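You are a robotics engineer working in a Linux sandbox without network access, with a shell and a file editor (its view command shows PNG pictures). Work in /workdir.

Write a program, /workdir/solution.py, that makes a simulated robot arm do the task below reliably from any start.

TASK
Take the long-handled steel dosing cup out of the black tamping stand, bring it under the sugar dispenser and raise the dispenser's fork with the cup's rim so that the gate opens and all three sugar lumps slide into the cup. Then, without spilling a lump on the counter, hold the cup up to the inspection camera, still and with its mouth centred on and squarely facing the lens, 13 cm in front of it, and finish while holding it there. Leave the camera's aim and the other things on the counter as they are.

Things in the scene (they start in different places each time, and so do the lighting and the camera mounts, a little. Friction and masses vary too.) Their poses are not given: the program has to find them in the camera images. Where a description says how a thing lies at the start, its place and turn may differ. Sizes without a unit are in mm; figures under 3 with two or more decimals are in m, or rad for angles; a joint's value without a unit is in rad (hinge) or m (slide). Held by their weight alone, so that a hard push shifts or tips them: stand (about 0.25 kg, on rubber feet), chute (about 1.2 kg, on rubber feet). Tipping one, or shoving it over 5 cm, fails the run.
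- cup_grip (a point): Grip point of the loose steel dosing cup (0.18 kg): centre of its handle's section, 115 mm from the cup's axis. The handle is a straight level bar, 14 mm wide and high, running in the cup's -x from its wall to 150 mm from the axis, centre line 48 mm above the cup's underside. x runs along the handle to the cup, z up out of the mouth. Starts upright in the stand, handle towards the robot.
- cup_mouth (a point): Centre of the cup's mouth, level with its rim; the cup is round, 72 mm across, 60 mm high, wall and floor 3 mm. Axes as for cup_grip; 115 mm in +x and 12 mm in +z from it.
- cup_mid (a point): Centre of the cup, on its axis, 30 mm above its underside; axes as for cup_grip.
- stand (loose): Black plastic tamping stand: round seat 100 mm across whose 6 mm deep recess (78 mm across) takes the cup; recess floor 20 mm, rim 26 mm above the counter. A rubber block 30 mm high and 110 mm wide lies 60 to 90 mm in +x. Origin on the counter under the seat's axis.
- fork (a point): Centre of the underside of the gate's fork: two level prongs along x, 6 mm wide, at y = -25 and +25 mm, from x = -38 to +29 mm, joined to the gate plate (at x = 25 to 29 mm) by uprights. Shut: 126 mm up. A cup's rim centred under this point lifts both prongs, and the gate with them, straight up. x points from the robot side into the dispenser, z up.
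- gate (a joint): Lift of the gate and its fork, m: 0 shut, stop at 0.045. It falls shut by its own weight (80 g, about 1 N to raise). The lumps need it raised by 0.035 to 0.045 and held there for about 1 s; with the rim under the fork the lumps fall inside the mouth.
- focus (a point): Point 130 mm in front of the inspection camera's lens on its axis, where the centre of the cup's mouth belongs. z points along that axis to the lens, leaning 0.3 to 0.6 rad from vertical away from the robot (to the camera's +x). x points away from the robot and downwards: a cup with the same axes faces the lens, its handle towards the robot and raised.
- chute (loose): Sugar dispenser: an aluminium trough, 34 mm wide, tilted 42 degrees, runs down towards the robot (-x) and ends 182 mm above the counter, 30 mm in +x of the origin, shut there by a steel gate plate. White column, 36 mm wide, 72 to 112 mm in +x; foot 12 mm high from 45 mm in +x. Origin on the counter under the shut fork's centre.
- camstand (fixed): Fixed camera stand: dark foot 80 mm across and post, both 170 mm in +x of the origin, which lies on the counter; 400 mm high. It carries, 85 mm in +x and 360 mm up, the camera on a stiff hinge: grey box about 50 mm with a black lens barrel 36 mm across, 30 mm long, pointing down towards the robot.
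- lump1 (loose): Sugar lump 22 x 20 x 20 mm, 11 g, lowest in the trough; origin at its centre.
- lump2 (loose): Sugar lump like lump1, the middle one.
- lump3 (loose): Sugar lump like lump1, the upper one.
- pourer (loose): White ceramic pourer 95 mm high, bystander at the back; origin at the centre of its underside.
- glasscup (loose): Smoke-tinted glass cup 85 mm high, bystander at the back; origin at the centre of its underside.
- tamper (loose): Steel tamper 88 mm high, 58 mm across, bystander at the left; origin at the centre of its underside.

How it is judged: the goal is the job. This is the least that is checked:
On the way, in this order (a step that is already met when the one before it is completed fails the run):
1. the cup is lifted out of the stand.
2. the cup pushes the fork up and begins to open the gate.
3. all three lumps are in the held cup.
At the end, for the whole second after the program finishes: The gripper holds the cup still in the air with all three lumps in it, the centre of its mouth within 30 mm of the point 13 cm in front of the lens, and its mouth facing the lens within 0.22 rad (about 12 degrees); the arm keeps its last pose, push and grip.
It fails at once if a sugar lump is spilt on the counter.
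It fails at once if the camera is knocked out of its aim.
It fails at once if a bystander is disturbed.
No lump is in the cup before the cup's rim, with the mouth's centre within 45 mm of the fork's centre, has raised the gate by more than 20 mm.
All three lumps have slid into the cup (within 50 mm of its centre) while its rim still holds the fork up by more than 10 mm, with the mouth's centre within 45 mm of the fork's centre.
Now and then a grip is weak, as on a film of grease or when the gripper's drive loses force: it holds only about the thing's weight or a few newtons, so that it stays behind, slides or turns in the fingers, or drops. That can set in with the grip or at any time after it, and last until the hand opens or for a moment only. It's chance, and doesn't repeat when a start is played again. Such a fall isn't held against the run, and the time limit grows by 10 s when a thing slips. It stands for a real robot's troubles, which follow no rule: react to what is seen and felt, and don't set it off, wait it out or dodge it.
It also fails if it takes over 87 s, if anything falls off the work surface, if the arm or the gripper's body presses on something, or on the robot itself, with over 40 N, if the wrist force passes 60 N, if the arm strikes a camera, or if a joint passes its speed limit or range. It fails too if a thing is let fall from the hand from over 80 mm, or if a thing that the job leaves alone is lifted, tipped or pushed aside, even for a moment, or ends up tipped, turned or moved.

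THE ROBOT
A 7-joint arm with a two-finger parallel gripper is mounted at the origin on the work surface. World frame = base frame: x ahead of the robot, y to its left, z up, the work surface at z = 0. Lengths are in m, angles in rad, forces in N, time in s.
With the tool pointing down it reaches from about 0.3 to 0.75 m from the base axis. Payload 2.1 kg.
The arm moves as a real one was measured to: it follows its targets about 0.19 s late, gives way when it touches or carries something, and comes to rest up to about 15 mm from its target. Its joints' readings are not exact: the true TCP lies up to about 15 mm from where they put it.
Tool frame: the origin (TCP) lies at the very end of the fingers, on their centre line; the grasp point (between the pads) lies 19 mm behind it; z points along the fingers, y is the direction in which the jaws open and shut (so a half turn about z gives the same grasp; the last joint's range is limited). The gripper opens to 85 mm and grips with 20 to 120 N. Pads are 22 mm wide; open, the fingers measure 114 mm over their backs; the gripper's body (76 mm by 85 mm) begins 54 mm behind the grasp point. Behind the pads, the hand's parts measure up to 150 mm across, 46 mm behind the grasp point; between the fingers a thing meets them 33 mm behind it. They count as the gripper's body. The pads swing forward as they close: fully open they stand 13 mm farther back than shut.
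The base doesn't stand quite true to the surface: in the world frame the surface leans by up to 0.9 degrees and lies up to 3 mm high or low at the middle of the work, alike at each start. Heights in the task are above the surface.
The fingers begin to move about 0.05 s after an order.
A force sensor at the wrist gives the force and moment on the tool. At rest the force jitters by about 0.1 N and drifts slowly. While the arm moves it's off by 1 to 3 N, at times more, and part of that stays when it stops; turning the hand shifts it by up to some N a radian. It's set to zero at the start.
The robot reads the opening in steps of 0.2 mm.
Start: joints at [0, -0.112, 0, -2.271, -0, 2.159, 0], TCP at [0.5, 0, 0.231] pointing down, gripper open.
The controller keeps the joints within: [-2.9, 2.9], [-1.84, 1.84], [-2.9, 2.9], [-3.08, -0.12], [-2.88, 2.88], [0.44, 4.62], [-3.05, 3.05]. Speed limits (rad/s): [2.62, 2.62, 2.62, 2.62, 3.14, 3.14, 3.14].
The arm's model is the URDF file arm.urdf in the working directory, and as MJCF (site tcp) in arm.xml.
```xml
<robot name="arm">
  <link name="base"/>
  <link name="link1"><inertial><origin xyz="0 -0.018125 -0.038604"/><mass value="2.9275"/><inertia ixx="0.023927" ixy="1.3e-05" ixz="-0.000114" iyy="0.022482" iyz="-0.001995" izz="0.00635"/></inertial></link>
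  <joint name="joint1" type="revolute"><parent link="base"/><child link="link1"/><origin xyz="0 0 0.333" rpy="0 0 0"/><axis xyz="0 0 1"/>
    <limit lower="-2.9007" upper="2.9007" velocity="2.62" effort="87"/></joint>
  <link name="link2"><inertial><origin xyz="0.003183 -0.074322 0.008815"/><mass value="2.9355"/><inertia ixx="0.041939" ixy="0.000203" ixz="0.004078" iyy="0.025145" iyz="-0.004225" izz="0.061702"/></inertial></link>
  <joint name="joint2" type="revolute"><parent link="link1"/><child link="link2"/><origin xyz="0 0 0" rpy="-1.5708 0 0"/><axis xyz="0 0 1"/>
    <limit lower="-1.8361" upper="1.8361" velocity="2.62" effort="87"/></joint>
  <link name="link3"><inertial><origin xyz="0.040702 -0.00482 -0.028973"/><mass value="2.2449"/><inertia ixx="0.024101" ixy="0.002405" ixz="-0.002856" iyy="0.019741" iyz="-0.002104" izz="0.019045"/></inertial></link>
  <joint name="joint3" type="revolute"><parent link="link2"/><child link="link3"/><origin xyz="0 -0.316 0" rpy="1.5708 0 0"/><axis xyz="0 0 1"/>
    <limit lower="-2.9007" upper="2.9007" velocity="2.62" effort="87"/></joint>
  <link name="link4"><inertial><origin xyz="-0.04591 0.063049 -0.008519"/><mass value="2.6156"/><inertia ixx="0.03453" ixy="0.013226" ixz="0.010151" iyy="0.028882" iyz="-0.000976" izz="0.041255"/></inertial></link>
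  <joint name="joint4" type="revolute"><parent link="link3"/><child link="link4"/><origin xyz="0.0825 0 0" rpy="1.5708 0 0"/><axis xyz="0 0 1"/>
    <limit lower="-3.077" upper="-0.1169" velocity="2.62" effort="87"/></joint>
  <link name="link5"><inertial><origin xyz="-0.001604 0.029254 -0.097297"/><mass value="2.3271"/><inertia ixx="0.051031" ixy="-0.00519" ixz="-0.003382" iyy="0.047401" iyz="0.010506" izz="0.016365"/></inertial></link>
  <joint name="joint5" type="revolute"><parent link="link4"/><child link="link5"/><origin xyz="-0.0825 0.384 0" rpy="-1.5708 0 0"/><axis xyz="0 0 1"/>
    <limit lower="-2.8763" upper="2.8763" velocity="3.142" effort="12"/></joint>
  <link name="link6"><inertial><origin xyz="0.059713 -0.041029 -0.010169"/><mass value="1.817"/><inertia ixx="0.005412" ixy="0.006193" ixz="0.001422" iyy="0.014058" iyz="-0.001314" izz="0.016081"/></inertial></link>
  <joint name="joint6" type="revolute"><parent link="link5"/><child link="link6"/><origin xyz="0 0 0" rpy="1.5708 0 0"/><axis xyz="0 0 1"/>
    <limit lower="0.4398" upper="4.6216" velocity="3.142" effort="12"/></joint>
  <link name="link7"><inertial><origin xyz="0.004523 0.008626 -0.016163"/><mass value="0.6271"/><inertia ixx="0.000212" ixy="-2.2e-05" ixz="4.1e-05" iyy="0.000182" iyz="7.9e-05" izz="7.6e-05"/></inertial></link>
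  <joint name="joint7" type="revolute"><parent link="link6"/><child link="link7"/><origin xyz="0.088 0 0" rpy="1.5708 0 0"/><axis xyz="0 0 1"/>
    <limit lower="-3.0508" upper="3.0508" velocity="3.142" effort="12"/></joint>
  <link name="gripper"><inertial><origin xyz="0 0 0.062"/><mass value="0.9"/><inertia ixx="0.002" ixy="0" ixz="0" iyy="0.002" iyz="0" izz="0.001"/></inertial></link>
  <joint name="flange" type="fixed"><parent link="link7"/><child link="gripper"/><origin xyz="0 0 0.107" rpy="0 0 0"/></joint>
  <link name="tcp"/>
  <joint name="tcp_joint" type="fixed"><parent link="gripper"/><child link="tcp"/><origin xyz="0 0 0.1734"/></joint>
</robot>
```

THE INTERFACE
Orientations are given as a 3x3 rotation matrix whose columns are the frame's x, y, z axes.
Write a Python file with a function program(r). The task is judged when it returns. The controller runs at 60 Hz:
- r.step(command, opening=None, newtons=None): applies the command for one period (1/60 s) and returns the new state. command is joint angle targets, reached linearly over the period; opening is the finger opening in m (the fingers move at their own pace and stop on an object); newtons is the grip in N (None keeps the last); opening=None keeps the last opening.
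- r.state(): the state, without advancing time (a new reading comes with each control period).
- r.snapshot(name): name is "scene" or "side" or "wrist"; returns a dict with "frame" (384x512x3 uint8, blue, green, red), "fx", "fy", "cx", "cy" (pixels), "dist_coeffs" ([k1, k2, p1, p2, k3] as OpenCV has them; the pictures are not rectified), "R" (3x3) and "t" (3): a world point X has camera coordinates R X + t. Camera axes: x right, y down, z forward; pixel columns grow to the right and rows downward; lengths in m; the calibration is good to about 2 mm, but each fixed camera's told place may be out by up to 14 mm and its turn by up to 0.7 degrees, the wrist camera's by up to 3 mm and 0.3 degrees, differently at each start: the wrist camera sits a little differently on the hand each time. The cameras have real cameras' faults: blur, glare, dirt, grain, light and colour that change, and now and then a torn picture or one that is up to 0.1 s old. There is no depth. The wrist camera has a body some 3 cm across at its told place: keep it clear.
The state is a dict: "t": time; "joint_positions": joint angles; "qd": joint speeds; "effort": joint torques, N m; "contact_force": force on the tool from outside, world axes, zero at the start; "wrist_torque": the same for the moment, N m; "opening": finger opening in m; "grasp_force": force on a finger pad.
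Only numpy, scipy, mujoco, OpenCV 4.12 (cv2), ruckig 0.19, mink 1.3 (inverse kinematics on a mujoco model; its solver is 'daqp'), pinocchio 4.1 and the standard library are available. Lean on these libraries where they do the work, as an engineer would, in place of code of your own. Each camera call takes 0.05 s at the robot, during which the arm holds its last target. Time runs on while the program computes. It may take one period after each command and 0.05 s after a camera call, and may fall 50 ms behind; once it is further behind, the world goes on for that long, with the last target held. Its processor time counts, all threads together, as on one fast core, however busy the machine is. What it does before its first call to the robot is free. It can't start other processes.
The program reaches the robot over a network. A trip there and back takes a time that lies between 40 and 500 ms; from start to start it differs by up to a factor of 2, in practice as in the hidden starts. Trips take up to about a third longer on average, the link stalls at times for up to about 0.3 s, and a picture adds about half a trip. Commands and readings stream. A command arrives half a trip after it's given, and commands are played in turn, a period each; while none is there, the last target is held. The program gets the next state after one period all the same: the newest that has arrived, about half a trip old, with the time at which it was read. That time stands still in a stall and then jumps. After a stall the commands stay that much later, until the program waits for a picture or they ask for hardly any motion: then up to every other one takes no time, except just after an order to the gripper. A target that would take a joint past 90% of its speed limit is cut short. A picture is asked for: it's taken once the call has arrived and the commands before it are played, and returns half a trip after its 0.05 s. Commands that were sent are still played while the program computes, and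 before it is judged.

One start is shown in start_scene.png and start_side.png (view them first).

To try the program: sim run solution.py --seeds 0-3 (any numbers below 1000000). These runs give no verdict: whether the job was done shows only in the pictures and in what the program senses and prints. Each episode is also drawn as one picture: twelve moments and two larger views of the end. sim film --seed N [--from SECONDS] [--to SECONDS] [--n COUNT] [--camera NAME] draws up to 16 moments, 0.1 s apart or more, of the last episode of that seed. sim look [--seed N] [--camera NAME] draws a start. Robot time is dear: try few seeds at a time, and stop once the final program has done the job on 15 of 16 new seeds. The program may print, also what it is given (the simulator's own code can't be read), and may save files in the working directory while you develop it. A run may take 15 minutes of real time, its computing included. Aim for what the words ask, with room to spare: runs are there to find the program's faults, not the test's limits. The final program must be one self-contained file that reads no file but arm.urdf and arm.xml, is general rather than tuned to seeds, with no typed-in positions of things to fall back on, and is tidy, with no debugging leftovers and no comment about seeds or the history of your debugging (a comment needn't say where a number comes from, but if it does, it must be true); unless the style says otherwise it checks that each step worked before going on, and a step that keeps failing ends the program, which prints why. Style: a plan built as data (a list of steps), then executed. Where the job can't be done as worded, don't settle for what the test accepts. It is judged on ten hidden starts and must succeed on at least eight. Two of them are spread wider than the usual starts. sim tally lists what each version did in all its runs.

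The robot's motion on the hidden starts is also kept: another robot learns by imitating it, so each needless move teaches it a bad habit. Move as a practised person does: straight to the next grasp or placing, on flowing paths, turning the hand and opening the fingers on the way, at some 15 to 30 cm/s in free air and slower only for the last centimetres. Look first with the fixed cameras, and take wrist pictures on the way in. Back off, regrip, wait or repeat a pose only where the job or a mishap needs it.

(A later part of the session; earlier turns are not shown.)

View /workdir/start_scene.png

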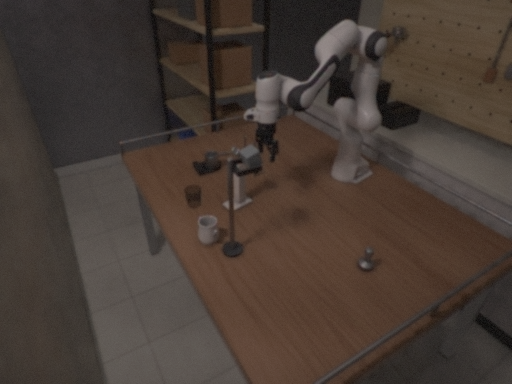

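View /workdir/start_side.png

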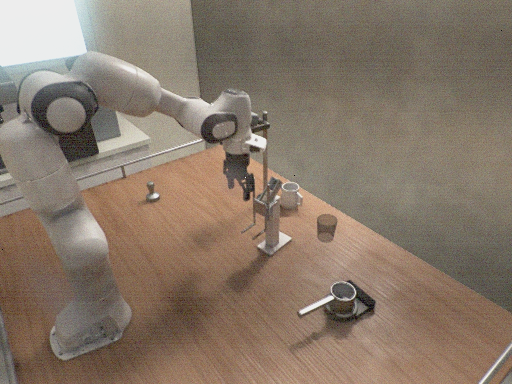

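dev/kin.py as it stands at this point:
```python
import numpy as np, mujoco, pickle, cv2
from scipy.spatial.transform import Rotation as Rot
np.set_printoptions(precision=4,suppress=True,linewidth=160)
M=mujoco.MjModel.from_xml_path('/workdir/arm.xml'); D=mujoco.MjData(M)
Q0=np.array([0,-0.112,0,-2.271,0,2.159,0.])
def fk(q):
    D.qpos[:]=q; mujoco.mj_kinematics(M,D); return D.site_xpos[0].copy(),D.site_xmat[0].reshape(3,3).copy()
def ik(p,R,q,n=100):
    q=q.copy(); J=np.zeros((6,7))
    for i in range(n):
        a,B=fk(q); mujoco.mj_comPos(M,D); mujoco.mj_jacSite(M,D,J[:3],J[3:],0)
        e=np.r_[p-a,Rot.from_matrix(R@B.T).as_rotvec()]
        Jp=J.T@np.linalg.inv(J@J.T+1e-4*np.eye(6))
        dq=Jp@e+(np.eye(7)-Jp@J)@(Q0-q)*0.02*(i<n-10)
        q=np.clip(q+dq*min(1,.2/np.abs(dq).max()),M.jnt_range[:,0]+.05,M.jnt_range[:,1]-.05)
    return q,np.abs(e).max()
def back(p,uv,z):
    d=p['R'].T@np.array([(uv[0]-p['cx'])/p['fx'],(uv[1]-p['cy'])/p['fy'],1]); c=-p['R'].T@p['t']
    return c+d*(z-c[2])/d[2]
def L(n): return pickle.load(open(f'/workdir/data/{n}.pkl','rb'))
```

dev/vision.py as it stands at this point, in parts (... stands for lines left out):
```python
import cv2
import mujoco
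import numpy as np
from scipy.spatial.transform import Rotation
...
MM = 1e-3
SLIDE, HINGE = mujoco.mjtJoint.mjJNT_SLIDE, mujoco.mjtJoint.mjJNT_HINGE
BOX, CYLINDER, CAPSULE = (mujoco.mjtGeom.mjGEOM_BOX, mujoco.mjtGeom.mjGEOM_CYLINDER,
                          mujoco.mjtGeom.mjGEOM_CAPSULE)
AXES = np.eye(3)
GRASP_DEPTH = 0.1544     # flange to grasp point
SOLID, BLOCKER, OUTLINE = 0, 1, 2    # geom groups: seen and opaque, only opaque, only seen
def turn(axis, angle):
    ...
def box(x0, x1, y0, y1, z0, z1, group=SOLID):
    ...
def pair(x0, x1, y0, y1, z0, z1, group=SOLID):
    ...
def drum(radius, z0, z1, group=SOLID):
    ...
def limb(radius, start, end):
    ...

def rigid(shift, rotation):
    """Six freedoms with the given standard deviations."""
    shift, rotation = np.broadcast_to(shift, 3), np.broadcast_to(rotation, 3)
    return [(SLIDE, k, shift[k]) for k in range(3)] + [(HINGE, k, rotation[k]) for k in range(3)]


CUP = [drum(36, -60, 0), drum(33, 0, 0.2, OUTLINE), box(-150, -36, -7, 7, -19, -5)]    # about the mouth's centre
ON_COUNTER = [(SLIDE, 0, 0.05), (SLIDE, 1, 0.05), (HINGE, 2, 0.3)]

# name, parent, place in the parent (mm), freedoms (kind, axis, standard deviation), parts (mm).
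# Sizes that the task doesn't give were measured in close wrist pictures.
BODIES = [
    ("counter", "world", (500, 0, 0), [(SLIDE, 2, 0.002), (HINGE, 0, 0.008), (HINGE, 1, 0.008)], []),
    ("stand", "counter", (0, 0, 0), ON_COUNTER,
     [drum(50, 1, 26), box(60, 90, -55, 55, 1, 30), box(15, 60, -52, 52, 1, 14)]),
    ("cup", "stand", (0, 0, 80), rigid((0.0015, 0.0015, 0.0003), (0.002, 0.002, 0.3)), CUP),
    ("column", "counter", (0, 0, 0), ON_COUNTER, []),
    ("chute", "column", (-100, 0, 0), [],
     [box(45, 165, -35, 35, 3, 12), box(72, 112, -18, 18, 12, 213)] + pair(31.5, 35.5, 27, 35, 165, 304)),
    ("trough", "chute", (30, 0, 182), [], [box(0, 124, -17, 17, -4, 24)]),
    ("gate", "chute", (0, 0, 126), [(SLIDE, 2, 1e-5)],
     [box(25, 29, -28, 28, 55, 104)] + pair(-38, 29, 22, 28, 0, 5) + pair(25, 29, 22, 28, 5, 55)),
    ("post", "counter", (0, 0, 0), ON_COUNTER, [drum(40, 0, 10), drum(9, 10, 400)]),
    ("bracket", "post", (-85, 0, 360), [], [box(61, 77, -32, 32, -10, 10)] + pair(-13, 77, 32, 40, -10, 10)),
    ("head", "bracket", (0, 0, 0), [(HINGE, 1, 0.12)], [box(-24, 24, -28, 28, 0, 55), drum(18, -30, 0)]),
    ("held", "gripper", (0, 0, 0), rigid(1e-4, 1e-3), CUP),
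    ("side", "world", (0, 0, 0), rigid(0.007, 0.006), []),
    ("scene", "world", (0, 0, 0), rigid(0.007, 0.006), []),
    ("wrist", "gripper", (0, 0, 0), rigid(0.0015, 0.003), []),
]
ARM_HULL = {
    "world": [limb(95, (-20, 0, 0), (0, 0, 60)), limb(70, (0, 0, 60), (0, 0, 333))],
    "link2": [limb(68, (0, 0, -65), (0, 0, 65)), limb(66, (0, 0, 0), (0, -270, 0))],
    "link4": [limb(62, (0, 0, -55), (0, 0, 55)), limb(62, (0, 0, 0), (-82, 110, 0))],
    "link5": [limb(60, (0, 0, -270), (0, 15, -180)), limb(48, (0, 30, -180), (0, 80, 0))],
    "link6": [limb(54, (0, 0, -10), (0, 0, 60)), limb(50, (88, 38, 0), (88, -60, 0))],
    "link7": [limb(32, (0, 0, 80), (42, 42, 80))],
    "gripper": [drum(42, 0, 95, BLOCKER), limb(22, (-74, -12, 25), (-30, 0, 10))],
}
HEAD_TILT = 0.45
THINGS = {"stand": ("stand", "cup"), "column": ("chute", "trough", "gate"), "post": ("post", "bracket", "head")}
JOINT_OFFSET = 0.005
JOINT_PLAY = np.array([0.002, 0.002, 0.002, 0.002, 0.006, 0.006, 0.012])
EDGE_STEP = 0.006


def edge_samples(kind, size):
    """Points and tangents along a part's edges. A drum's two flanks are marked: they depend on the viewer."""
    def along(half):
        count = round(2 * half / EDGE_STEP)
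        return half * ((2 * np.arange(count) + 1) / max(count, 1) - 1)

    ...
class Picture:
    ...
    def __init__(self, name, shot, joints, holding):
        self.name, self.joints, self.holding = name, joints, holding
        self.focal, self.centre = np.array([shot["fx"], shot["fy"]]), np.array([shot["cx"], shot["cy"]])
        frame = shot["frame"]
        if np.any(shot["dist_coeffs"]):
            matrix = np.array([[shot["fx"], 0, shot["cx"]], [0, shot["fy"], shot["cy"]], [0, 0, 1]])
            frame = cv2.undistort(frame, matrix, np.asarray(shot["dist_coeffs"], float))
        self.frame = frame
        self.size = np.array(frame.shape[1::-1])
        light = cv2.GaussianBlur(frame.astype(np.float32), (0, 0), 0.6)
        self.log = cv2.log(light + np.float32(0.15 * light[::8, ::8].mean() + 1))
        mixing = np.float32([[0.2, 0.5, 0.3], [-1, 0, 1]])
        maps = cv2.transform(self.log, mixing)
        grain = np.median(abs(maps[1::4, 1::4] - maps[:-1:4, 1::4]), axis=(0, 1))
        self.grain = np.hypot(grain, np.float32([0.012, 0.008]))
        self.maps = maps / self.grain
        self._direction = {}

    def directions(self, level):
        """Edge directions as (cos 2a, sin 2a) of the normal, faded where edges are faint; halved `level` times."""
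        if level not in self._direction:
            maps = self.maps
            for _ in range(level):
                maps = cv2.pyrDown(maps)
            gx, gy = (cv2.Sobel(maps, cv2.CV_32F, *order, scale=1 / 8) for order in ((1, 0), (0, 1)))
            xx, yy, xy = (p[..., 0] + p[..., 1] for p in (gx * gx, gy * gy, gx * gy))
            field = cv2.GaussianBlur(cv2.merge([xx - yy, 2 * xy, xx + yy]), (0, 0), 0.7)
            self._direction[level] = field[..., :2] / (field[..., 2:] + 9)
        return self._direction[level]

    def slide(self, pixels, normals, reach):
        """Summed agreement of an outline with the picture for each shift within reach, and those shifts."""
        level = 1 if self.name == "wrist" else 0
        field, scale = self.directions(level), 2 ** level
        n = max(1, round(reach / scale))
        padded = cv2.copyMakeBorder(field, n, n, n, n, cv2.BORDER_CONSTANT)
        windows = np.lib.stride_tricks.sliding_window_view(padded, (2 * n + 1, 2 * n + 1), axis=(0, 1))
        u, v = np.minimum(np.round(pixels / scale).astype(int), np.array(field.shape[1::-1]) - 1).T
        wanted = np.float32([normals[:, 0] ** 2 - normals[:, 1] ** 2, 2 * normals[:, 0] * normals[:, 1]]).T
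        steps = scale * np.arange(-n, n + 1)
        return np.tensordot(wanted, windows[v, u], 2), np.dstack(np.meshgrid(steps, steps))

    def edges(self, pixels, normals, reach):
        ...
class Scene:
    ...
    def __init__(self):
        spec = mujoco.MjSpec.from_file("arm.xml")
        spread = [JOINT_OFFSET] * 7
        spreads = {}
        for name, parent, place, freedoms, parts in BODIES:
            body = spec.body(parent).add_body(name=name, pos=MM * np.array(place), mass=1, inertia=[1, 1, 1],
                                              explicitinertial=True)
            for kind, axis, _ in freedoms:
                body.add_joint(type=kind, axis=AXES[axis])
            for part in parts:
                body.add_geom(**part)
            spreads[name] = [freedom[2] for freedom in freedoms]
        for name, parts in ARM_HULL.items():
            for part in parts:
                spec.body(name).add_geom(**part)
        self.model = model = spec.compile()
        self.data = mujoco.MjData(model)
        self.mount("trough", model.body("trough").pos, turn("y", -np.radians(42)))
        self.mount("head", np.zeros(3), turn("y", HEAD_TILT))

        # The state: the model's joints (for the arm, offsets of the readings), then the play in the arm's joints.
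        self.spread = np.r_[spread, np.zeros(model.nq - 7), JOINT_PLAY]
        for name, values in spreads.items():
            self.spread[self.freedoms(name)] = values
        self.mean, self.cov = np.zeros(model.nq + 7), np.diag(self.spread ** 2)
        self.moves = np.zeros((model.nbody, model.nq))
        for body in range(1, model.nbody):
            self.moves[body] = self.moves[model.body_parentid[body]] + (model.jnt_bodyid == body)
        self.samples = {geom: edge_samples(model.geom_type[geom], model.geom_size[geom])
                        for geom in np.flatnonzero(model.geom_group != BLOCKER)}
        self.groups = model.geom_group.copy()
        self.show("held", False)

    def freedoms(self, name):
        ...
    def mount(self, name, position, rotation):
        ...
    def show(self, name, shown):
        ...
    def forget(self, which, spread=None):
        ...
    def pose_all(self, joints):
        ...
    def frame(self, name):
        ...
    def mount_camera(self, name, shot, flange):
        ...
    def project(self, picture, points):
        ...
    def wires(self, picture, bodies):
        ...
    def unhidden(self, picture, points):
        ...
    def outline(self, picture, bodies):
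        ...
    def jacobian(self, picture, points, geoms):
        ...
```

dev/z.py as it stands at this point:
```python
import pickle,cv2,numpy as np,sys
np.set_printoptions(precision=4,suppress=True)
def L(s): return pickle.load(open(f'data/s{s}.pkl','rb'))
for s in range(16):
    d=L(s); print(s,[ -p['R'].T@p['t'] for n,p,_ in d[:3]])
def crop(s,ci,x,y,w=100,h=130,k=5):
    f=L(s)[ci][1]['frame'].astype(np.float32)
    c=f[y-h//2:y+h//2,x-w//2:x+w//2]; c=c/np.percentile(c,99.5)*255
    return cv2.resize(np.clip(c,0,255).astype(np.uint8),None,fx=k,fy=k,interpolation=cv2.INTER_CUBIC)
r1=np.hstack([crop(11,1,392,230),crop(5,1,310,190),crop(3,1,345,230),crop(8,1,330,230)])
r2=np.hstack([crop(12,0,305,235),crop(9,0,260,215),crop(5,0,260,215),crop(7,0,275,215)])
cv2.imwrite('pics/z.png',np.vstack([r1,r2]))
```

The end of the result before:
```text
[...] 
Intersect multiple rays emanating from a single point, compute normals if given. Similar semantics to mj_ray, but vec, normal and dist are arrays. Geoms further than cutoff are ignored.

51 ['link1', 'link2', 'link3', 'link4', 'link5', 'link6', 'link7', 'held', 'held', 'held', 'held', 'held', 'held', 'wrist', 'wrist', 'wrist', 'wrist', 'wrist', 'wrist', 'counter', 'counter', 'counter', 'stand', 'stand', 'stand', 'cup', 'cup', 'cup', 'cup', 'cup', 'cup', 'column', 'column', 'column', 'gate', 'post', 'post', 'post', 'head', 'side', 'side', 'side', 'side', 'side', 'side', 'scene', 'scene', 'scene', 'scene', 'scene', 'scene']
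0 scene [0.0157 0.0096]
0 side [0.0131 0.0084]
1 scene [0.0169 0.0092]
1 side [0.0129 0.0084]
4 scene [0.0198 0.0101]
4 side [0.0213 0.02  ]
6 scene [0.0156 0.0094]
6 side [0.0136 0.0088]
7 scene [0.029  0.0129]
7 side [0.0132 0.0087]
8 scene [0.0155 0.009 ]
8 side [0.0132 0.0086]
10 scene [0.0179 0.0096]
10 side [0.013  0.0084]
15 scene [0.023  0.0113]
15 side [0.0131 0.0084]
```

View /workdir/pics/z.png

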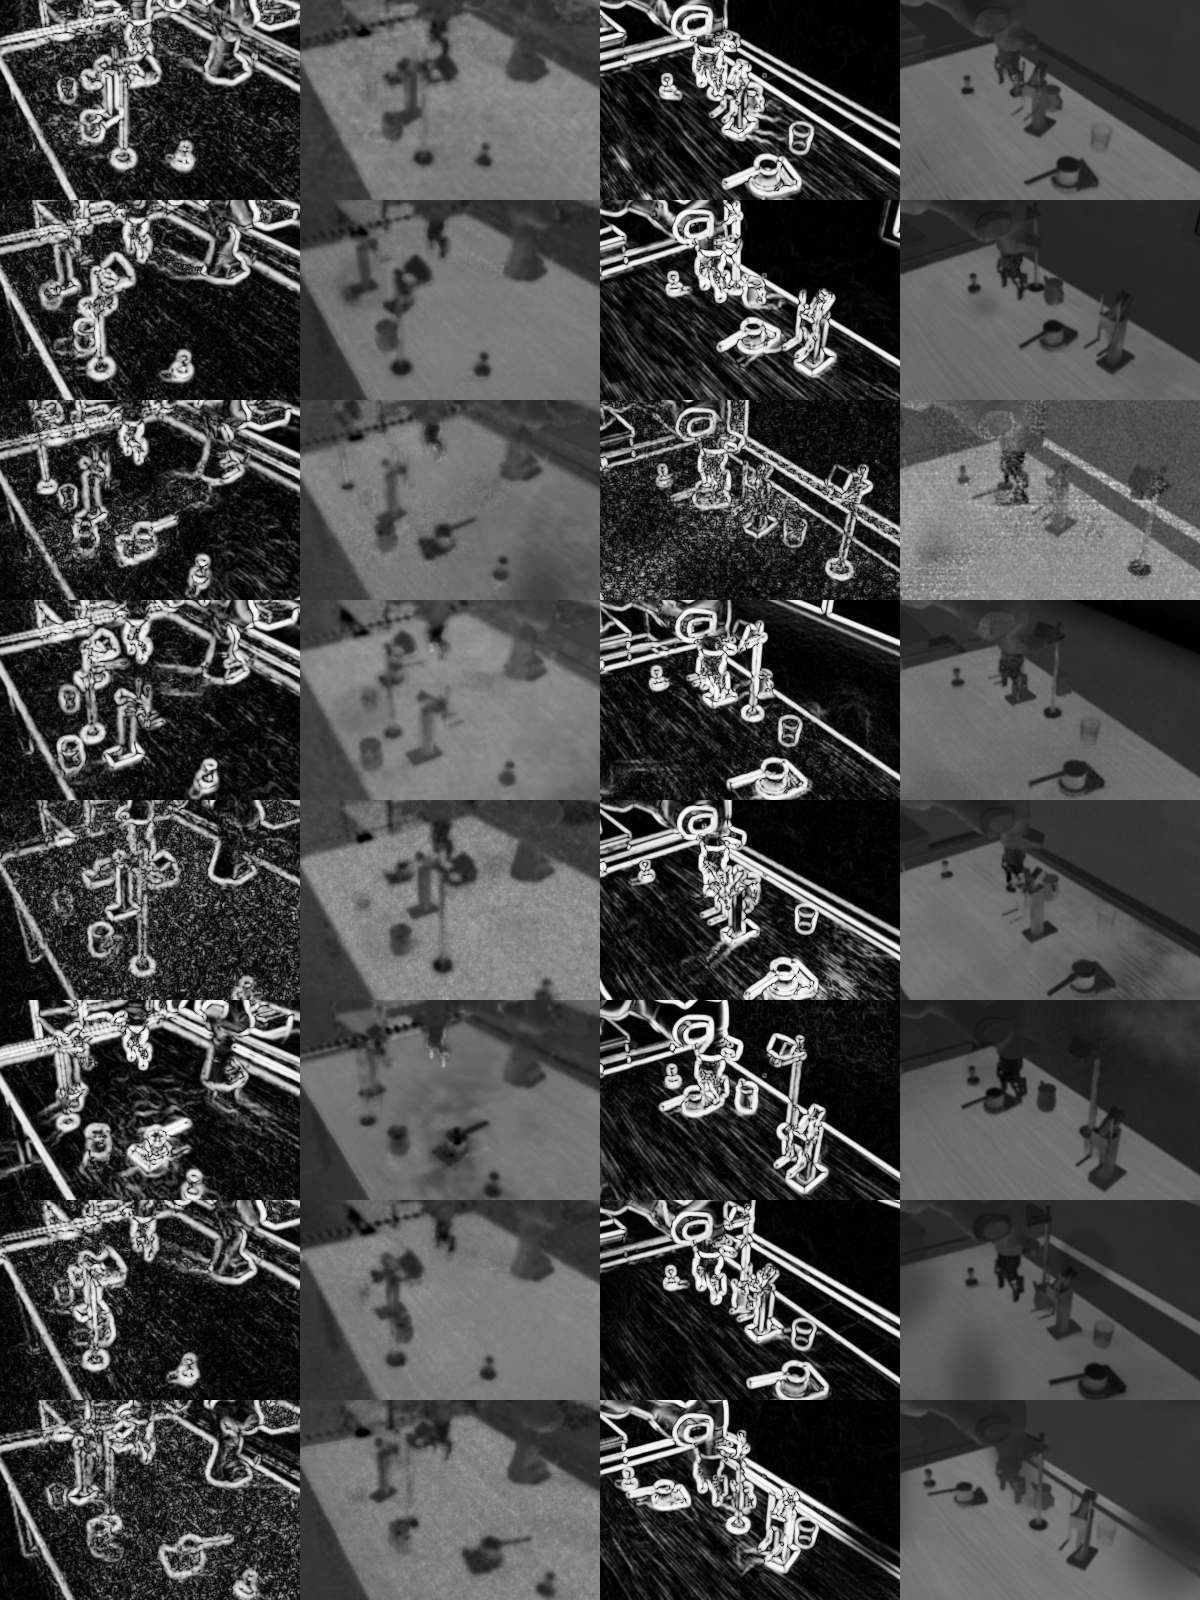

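```bash
cd /workdir; python - <<'E'
s=open('dev/vision.py').read()
s=s.replace("""            self._direction[level] = field[..., :2] / (field[..., 2:] + 9)
""","""            energy = field[..., 2]
            self._direction[level] = field[..., :2] / (0.5 * energy + 0.5 * cv2.blur(energy, (5, 5)) + 6)[..., None]
""")
s=s.replace("def slide(self, pixels, normals, reach):","def slide(self, pixels, normals, weights, reach):")
s=s.replace("return np.tensordot(wanted, windows[v, u], 2), np","return np.tensordot(wanted * np.float32(weights)[:, None], windows[v, u], 2), np")
s=s.replace('''        self._direction = {}
''','''        self._direction, self._padded = {}, {}
''')
s=s.replace('''        padded = cv2.copyMakeBorder(field, n, n, n, n, cv2.BORDER_CONSTANT)
        windows = np.lib.stride_tricks.sliding_window_view(padded, (2 * n + 1, 2 * n + 1), axis=(0, 1))
''','''        if n not in self._padded:
            padded = cv2.copyMakeBorder(field, n, n, n, n, cv2.BORDER_CONSTANT)
            self._padded[n] = np.lib.stride_tricks.sliding_window_view(padded, (2 * n + 1, 2 * n + 1), axis=(0, 1))
        windows = self._padded[n]
''')
s=s.replace('''CUP = [drum(36, -60, 0), drum(33, 0, 0.2, OUTLINE), box(-150, -36, -7, 7, -19, -5)]    # about the mouth's centre
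''','''BOWL = [drum(36, -60, 0), drum(33, 0, 0.2, OUTLINE)]     # the cup's frame is that of its mouth
HANDLE = [box(-150, -36, -7, 7, -19, -5)]
''')
s=s.replace('''(0.002, 0.002, 0.3)), CUP),
''','''(0.002, 0.002, 0.2)), BOWL),
    ("handle", "cup", (0, 0, 0), [], HANDLE),
''').replace('''rigid(1e-4, 1e-3), CUP),
''','''rigid(1e-4, 1e-3), BOWL),
    ("held handle", "held", (0, 0, 0), [], HANDLE),
''').replace('''        self.show("held", False)
''','''        self.show("held", False)
        self.show("held handle", False)
''').replace('''THINGS = {"stand": ("stand", "cup"), "column": ("chute", "trough", "gate"), "post": ("post", "bracket", "head")}
''','''# The things to find, each as groups of bodies that are matched to a picture as one piece.
PIECES = {"stand": [("stand", "cup"), ("handle",)], "column": [("chute", "trough", "gate")],
          "post": [("post",), ("bracket", "head")], "held": [("held", "held handle")]}
FOOTPRINTS = {"stand": (0.06, -1), "column": (0.045, 1), "post": (0.04, -1)}    # radius, and dark or white
''')
s+='''
    def place(self, thing, spot, yaw):
        self.mean[self.freedoms(thing)] = spot[0] - self.model.body("counter").pos[0], spot[1], yaw

    def likely_spots(self, picture, thing, count=4):
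        """Places on the counter where a picture shows a grey patch of the size and shade of the thing's foot."""
        cell = 0.008
        x, y = np.meshgrid(np.arange(0.2, 1.05, cell), np.arange(-0.75, 0.75, cell))
        pixels = np.float32(self.project(picture, np.c_[x.ravel(), y.ravel(), np.full(x.size, 0.012)]))
        maps = cv2.remap(picture.maps * picture.grain, pixels.reshape(*x.shape, 2), None, cv2.INTER_LINEAR)
        radius, shade = FOOTPRINTS[thing]
        near, around = (cv2.GaussianBlur(maps, (0, 0), k * radius / cell) for k in (0.45, 1.3))
        score = (near - around) @ np.float32([0.6 * shade, -1])
        reach = np.hypot(x, y)
        peaks = (score == cv2.dilate(score, np.ones((9, 9)))) & (reach > 0.4) & (reach < 1) & (abs(y) < 1.3 * x)
        spots = np.c_[x[peaks], y[peaks], np.full(peaks.sum(), 0.03)][np.argsort(-score[peaks])]
        return spots[self.unhidden(picture, spots)][:count, :2]

    def agreement(self, pictures, thing, spot, yaw):
        """How well the pictures show the thing in this pose, allowing for the cameras' errors."""
        self.place(thing, spot, yaw)
        self.pose_all(pictures[0].joints)
        total = 0
        for picture in pictures:
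            _, _, pixels, normals, weights = self.outline(picture, sum(PIECES[thing], ()))
            score, shifts = picture.slide(pixels, normals, weights, 10)
            total += (score - (shifts ** 2).sum(axis=2) / 40).max() - 0.2 * weights.sum()
        return total

    def search(self, pictures):
        """Find each thing anywhere on the counter. Returns how well each one matches."""
        for thing in FOOTPRINTS:
            self.place(thing, (-9, 0), 0)
        found = {}
        for thing in FOOTPRINTS:
            self.pose_all(pictures[0].joints)
            spots = []
            for spot in np.vstack([self.likely_spots(picture, thing) for picture in pictures]):
                if all(np.linalg.norm(spot - other) > 0.02 for other in spots):
                    spots.append(spot)

            def rated(spot, yaw):
                return self.agreement(pictures, thing, spot, yaw), tuple(spot), yaw

            rough = sorted(max(rated(spot, np.arctan2(spot[1], spot[0]) + yaw) for yaw in (-0.4, 0, 0.4)) for spot in spots)
            fine = sorted(max(rated(spot, np.arctan2(spot[1], spot[0]) + yaw) for yaw in np.arange(-0.9, 0.91, 0.15)) for _, spot, _ in rough[-3:])
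            found[thing] = fine
            self.place(thing, *fine[-1][1:])
        return found

    def align(self, pictures, pieces):
        """A rough state from sliding each piece's outline over each picture, the clearest match first."""
        cov = self.cov
        jobs = [(picture, piece) for piece in pieces for picture in pictures]
        for picture, piece in jobs:
            self.pose_all(picture.joints)
            points, geoms, pixels, normals, weights = self.outline(picture, piece)
            if weights.sum() < 8:
                continue
            slope = np.average(self.jacobian(picture, points[::4], geoms[::4]), axis=0, weights=weights[::4] + 1e-9)
            expected = slope @ cov @ slope.T + 2 * np.eye(2)
            reach = np.clip(3 * np.sqrt(expected.diagonal().max()), 4, 60 if picture.name == "wrist" else 16)
            score, shifts = picture.slide(pixels, normals, weights, reach)
            shifts = shifts.reshape(-1, 2)
            odds = score.ravel() * 6 / np.sqrt(weights.sum()) - np.sum(shifts @ np.linalg.inv(expected) * shifts, axis=1) / 2
            chance = np.exp(odds - odds.max())
            best = shifts[odds.argmax()]
            doubt = (shifts - best).T * chance @ (shifts - best) / chance.sum() + np.eye(2)
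            gain = cov @ slope.T @ np.linalg.inv(slope @ cov @ slope.T + doubt)
            self.mean = self.mean + gain @ best
            cov = cov - gain @ slope @ cov

    def update(self, pictures, things, moved=True):
        """Fit the state to pictures taken from one arm pose. Returns each piece's share of matched edges."""
        if moved:
            self.mean[-7:] = 0
            self.forget(np.arange(-7, 0))
        prior, information = self.mean.copy(), np.linalg.inv(self.cov)
        pieces = [piece for thing in things for piece in PIECES[thing]]
        self.align(pictures, pieces)
        bodies = sum(pieces, ())
        for reach in (4, 2.5, 2, 1.5):
            rows, gaps, trusts, owners = [], [], [], []
            for picture in pictures:
                self.pose_all(picture.joints)
                points, geoms, pixels, normals, weights = self.outline(picture, bodies)
                if len(points):
                    gap, trust = picture.edges(pixels, normals, reach * (1.5 if picture.name == "wrist" else 1))
                    rows.append(np.einsum("na,nas->ns", normals, self.jacobian(picture, points, geoms)))
                    gaps.append(gap)
                    trusts.append(np.c_[weights, trust])
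                    owners.append(self.model.geom_bodyid[geoms])
            if not rows:
                return dict.fromkeys(things, 0)
            rows, gaps, (weights, trust) = np.vstack(rows), np.concatenate(gaps), np.vstack(trusts).T
            step = np.zeros(len(prior))
            for _ in range(3):
                fits = trust / (1 + ((gaps - rows @ step) / (0.45 * reach)) ** 2)
                weighted = rows.T * (weights * fits / EDGE_NOISE ** 2)
                total = information + weighted @ rows
                step = np.linalg.solve(total, weighted @ gaps + information @ (prior - self.mean))
            self.mean = self.mean + step
        self.cov = np.linalg.inv(total)
        self.pose_all(pictures[-1].joints)
        owners = np.concatenate(owners)
        shares = {}
        for thing in things:
            own = np.isin(owners, [self.model.body(name).id for name in sum(PIECES[thing], ())])
            shares[thing] = weights[own] @ fits[own] / (weights[own].sum() + 5)
        return shares
'''
s=s.replace("EDGE_STEP = 0.006\n","EDGE_STEP = 0.006\nEDGE_NOISE = 1.2     # pixels; generous, as neighbouring samples err alike\n")
open('dev/vision.py','w').write(s)
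E
cat > dev/viz.py <<'E'
import cv2,numpy as np
def overlay(s,p,bodies,roi=None,k=3,label=''):
    s.pose_all(p.joints); f=p.frame.astype(np.float32); 
    if roi is None: roi={'side':(150,70,440,330),'scene':(140,90,400,350),'wrist':(0,0,512,384)}[p.name]
    x0,y0,x1,y1=roi; c=f[max(y0,0):y1,max(x0,0):x1]; x0=max(x0,0); y0=max(y0,0); c=np.uint8(np.clip(c/np.percentile(c,99)*240,0,255))
    im=cv2.resize(c,None,fx=k,fy=k,interpolation=cv2.INTER_CUBIC)
    if bodies:
        u=s.outline(p,bodies)[2]
        for a in (u-(x0,y0)+.5)*k-.5: cv2.circle(im,tuple(np.round(a*8).astype(int)),5,(0,255,0),-1,cv2.LINE_AA,3)
    cv2.putText(im,label,(5,22),0,.7,(0,255,255),2); return im
def sheet(fn,ims,cols):
    H=max(i.shape[0] for i in ims); W=max(i.shape[1] for i in ims)
    ims=[cv2.copyMakeBorder(i,0,H-i.shape[0],0,W-i.shape[1],0) for i in ims]; ims+=[0*ims[0]]*(-len(ims)%cols)
    cv2.imwrite(fn,np.vstack([np.hstack(ims[i:i+cols]) for i in range(0,len(ims),cols)]))
E
cat > dev/t_search.py <<'E'
import time,sys
from vision import *
from kin import L
from viz import *
ims=[]
ALL=('stand','cup','handle','chute','trough','gate','post','bracket','head')
for i in range(16):
  d=L(f's{i}'); s=Scene(); out=[]
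  for rep in (0,3):
    s=Scene(); t0=time.process_time(); P=[]
    for n,shot,st in d[rep:rep+2][::-1]:
        s.mount_camera(n,shot,None); P.append(Picture(n,shot,st['joint_positions'],False))
    t1=time.process_time(); f=s.search(P); t2=time.process_time(); sh=s.update(P,['stand','column','post']); t3=time.process_time()
    txt=''
    for th,b in (('stand','cup'),('column','chute'),('post','post')):
        p,R=s.frame(b); az=np.arctan2(p[1],p[0]); far=[c[0] for c in f[th] if np.linalg.norm(np.subtract(c[1],f[th][-1][1]))>.06]
        txt+=f' | {f[th][-1][0]:3.0f}/{max(far+[-9]):3.0f} {sh[th]:.2f} r{np.hypot(*p[:2]):.3f} az{az:+.3f} dy{np.arctan2(R[1,0],R[0,0])-az:+.2f}'
    print(f'{i:2d}',txt,f"tilt {s.mean[s.freedoms('head')][0]+.45:.2f}",f'{t1-t0:.2f} {t2-t1:.2f} {t3-t2:.2f}')
  ims+=[overlay(s,p,ALL,k=2,label=str(i)) for p in P]
sheet('pics/z.png',ims[:16],4); sheet('pics/z2.png',ims[16:],4)
E
export OMP_NUM_THREADS=1 OPENBLAS_NUM_THREADS=1; python dev/t_search.py
```

```text
 0  |  59/  9 0.53 r0.594 az-0.425 dy+0.32 |  91/ 79 0.50 r0.548 az-0.005 dy+0.34 |  60/ -9 0.49 r0.768 az+0.373 dy-0.55 tilt 0.46 0.02 0.66 0.10
 0  |  57/  8 0.54 r0.593 az-0.426 dy+0.32 |  92/ 79 0.50 r0.548 az-0.004 dy+0.34 |  60/ -9 0.49 r0.767 az+0.373 dy-0.55 tilt 0.47 0.01 0.65 0.09
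 1  |   8/  4 0.54 r0.628 az-0.094 dy+0.17 | 100/ 72 0.48 r0.686 az-0.407 dy+0.48 |  79/ 78 0.54 r0.854 az+0.326 dy-0.33 tilt 0.56 0.01 0.69 0.10
 1  |  16/  5 0.55 r0.627 az-0.093 dy+0.16 | 100/ 70 0.48 r0.685 az-0.406 dy+0.48 |  80/ 79 0.54 r0.853 az+0.328 dy-0.32 tilt 0.55 0.01 0.68 0.09
 2  |  78/ 10 0.47 r0.595 az+0.616 dy-0.63 | 124/ -9 0.47 r0.613 az-0.041 dy-0.49 |  80/ -9 0.56 r0.705 az-0.370 dy+0.21 tilt 0.38 0.01 0.49 0.08
 2  |  76/ 11 0.46 r0.595 az+0.618 dy-0.62 | 130/ 34 0.48 r0.613 az-0.040 dy-0.50 |  82/ -9 0.56 r0.705 az-0.369 dy+0.21 tilt 0.38 0.01 0.48 0.07
 3  |  56/ 51 0.51 r0.585 az-0.154 dy+0.08 | 106/ 61 0.47 r0.694 az-0.373 dy+0.23 |  90/ 11 0.58 r0.773 az+0.262 dy-0.29 tilt 0.49 0.01 0.63 0.08
 3  |  60/ 52 0.53 r0.585 az-0.153 dy+0.08 | 108/ 63 0.47 r0.694 az-0.372 dy+0.23 |  89/ 11 0.57 r0.774 az+0.264 dy-0.26 tilt 0.49 0.01 0.49 0.07
 4  |  37/ -9 0.45 r0.662 az+0.402 dy-0.42 |  56/ 50 0.44 r0.597 az-0.059 dy+0.31 |  66/ -8 0.53 r0.848 az-0.410 dy+0.42 tilt 0.38 0.01 0.48 0.07
 4  |  41/ -9 0.47 r0.666 az+0.403 dy-0.43 |  52/ 49 0.42 r0.599 az-0.056 dy+0.30 |  66/ -8 0.51 r0.849 az-0.409 dy+0.41 tilt 0.38 0.01 0.46 0.07
 5  |  70/ -4 0.56 r0.672 az-0.530 dy+0.38 |  50/ 25 0.43 r0.678 az+0.377 dy-0.51 |  91/ -6 0.53 r0.757 az-0.120 dy-0.01 tilt 0.29 0.01 0.43 0.07
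 5  |  65/ -5 0.54 r0.671 az-0.530 dy+0.38 |  54/ 29 0.44 r0.675 az+0.377 dy-0.52 |  85/ -4 0.52 r0.753 az-0.122 dy-0.01 tilt 0.29 0.01 0.43 0.07
 6  |  67/ -2 0.47 r0.624 az-0.415 dy+0.15 |  40/ 36 0.40 r0.668 az+0.425 dy-0.50 |  99/ -9 0.55 r0.769 az+0.132 dy-0.00 tilt 0.49 0.01 0.45 0.07
 6  |  66/  2 0.46 r0.624 az-0.416 dy+0.15 |  48/ 34 0.39 r0.667 az+0.426 dy-0.50 |  97/ -9 0.54 r0.767 az+0.131 dy-0.00 tilt 0.48 0.01 0.45 0.07
 7  |  67/ 60 0.48 r0.603 az-0.497 dy+0.53 |  79/ -9 0.47 r0.481 az+0.037 dy-0.13 |  42/ -2 0.45 r0.757 az+0.442 dy-0.52 tilt 0.46 0.01 0.47 0.07
 7  |  68/ 62 0.47 r0.603 az-0.498 dy+0.54 |  83/ -8 0.47 r0.481 az+0.038 dy-0.13 |  42/ -2 0.44 r0.756 az+0.441 dy-0.51 tilt 0.46 0.01 0.65 0.09
 8  |  60/ 13 0.48 r0.649 az+0.425 dy-0.32 |  87/ 20 0.48 r0.662 az-0.493 dy+0.64 |  75/ -9 0.55 r0.806 az-0.114 dy+0.04 tilt 0.42 0.01 0.47 0.06
 8  |  60/ 13 0.48 r0.650 az+0.425 dy-0.32 |  88/ -9 0.48 r0.662 az-0.493 dy+0.64 |  75/ -9 0.55 r0.806 az-0.113 dy+0.03 tilt 0.43 0.01 0.46 0.07
 9  |  10/  6 0.26 r0.793 az-0.172 dy+0.55 |  98/ 91 0.50 r0.636 az+0.082 dy+0.21 |  67/ -9 0.49 r0.797 az+0.408 dy-0.56 tilt 0.39 0.01 0.45 0.07
 9  |  15/  8 0.24 r0.805 az+0.413 dy+0.66 |  98/ 91 0.48 r0.644 az+0.108 dy+0.16 | -17/ -9 0.19 r0.446 az-0.234 dy+1.11 tilt 0.52 0.01 0.46 0.06
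10  |  35/  6 0.42 r0.691 az-0.436 dy+0.02 |  69/ 58 0.51 r0.632 az-0.014 dy-0.04 |  80/ -9 0.48 r0.874 az+0.293 dy-0.37 tilt 0.47 0.01 0.52 0.07
10  |  19/  6 0.52 r0.691 az-0.438 dy+0.12 |  69/ 57 0.51 r0.631 az-0.015 dy-0.05 |  79/ -9 0.50 r0.873 az+0.291 dy-0.36 tilt 0.48 0.01 0.46 0.07
11  |  11/  1 0.48 r0.604 az-0.091 dy+0.47 |  71/ -9 0.46 r0.627 az+0.269 dy-0.52 |  97/ -5 0.56 r0.864 az-0.459 dy+0.47 tilt 0.50 0.01 0.45 0.07
11  |  10/  0 0.48 r0.605 az-0.089 dy+0.46 |  72/ -9 0.45 r0.628 az+0.271 dy-0.52 |  98/ -8 0.57 r0.864 az-0.457 dy+0.47 tilt 0.50 0.01 0.46 0.07
12  |  67/ 16 0.48 r0.570 az-0.319 dy+0.08 |  91/ -9 0.47 r0.582 az+0.042 dy-0.06 |  78/ -9 0.51 r0.785 az+0.579 dy-0.55 tilt 0.38 0.01 0.46 0.07
12  |  68/ 18 0.49 r0.570 az-0.320 dy+0.08 |  93/ -9 0.47 r0.581 az+0.041 dy-0.06 |  78/ -9 0.53 r0.783 az+0.579 dy-0.56 tilt 0.38 0.01 0.48 0.07
13  |  69/  5 0.54 r0.692 az-0.494 dy+0.38 | 116/111 0.51 r0.571 az-0.133 dy-0.32 |  73/ -9 0.54 r0.823 az+0.353 dy-0.26 tilt 0.35 0.01 0.53 0.07
13  |  70/  3 0.55 r0.692 az-0.491 dy+0.38 | 113/  1 0.52 r0.572 az-0.129 dy-0.33 |  68/ -9 0.52 r0.824 az+0.354 dy-0.27 tilt 0.37 0.01 0.47 0.07
14  |  68/ 56 0.50 r0.562 az-0.186 dy+0.43 | 112/ -2 0.46 r0.641 az-0.496 dy+0.59 |  73/ -1 0.51 r0.749 az+0.209 dy-0.29 tilt 0.53 0.01 0.53 0.08
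14  |  73/ 47 0.51 r0.563 az-0.183 dy+0.43 | 114/  0 0.51 r0.643 az-0.495 dy+0.62 |  72/ -1 0.53 r0.750 az+0.211 dy-0.32 tilt 0.53 0.01 0.58 0.11
15  |  74/ 10 0.45 r0.637 az+0.648 dy-0.92 | 115/108 0.53 r0.619 az-0.342 dy+0.72 |  42/ -3 0.47 r0.671 az+0.105 dy+0.03 tilt 0.56 0.02 0.75 0.10
15  |  63/  2 0.45 r0.639 az+0.650 dy-0.92 | 112/107 0.52 r0.620 az-0.338 dy+0.71 |  37/ -2 0.44 r0.673 az+0.109 dy+0.02 tilt 0.54 0.01 0.74 0.10
```

View /workdir/pics/z.png

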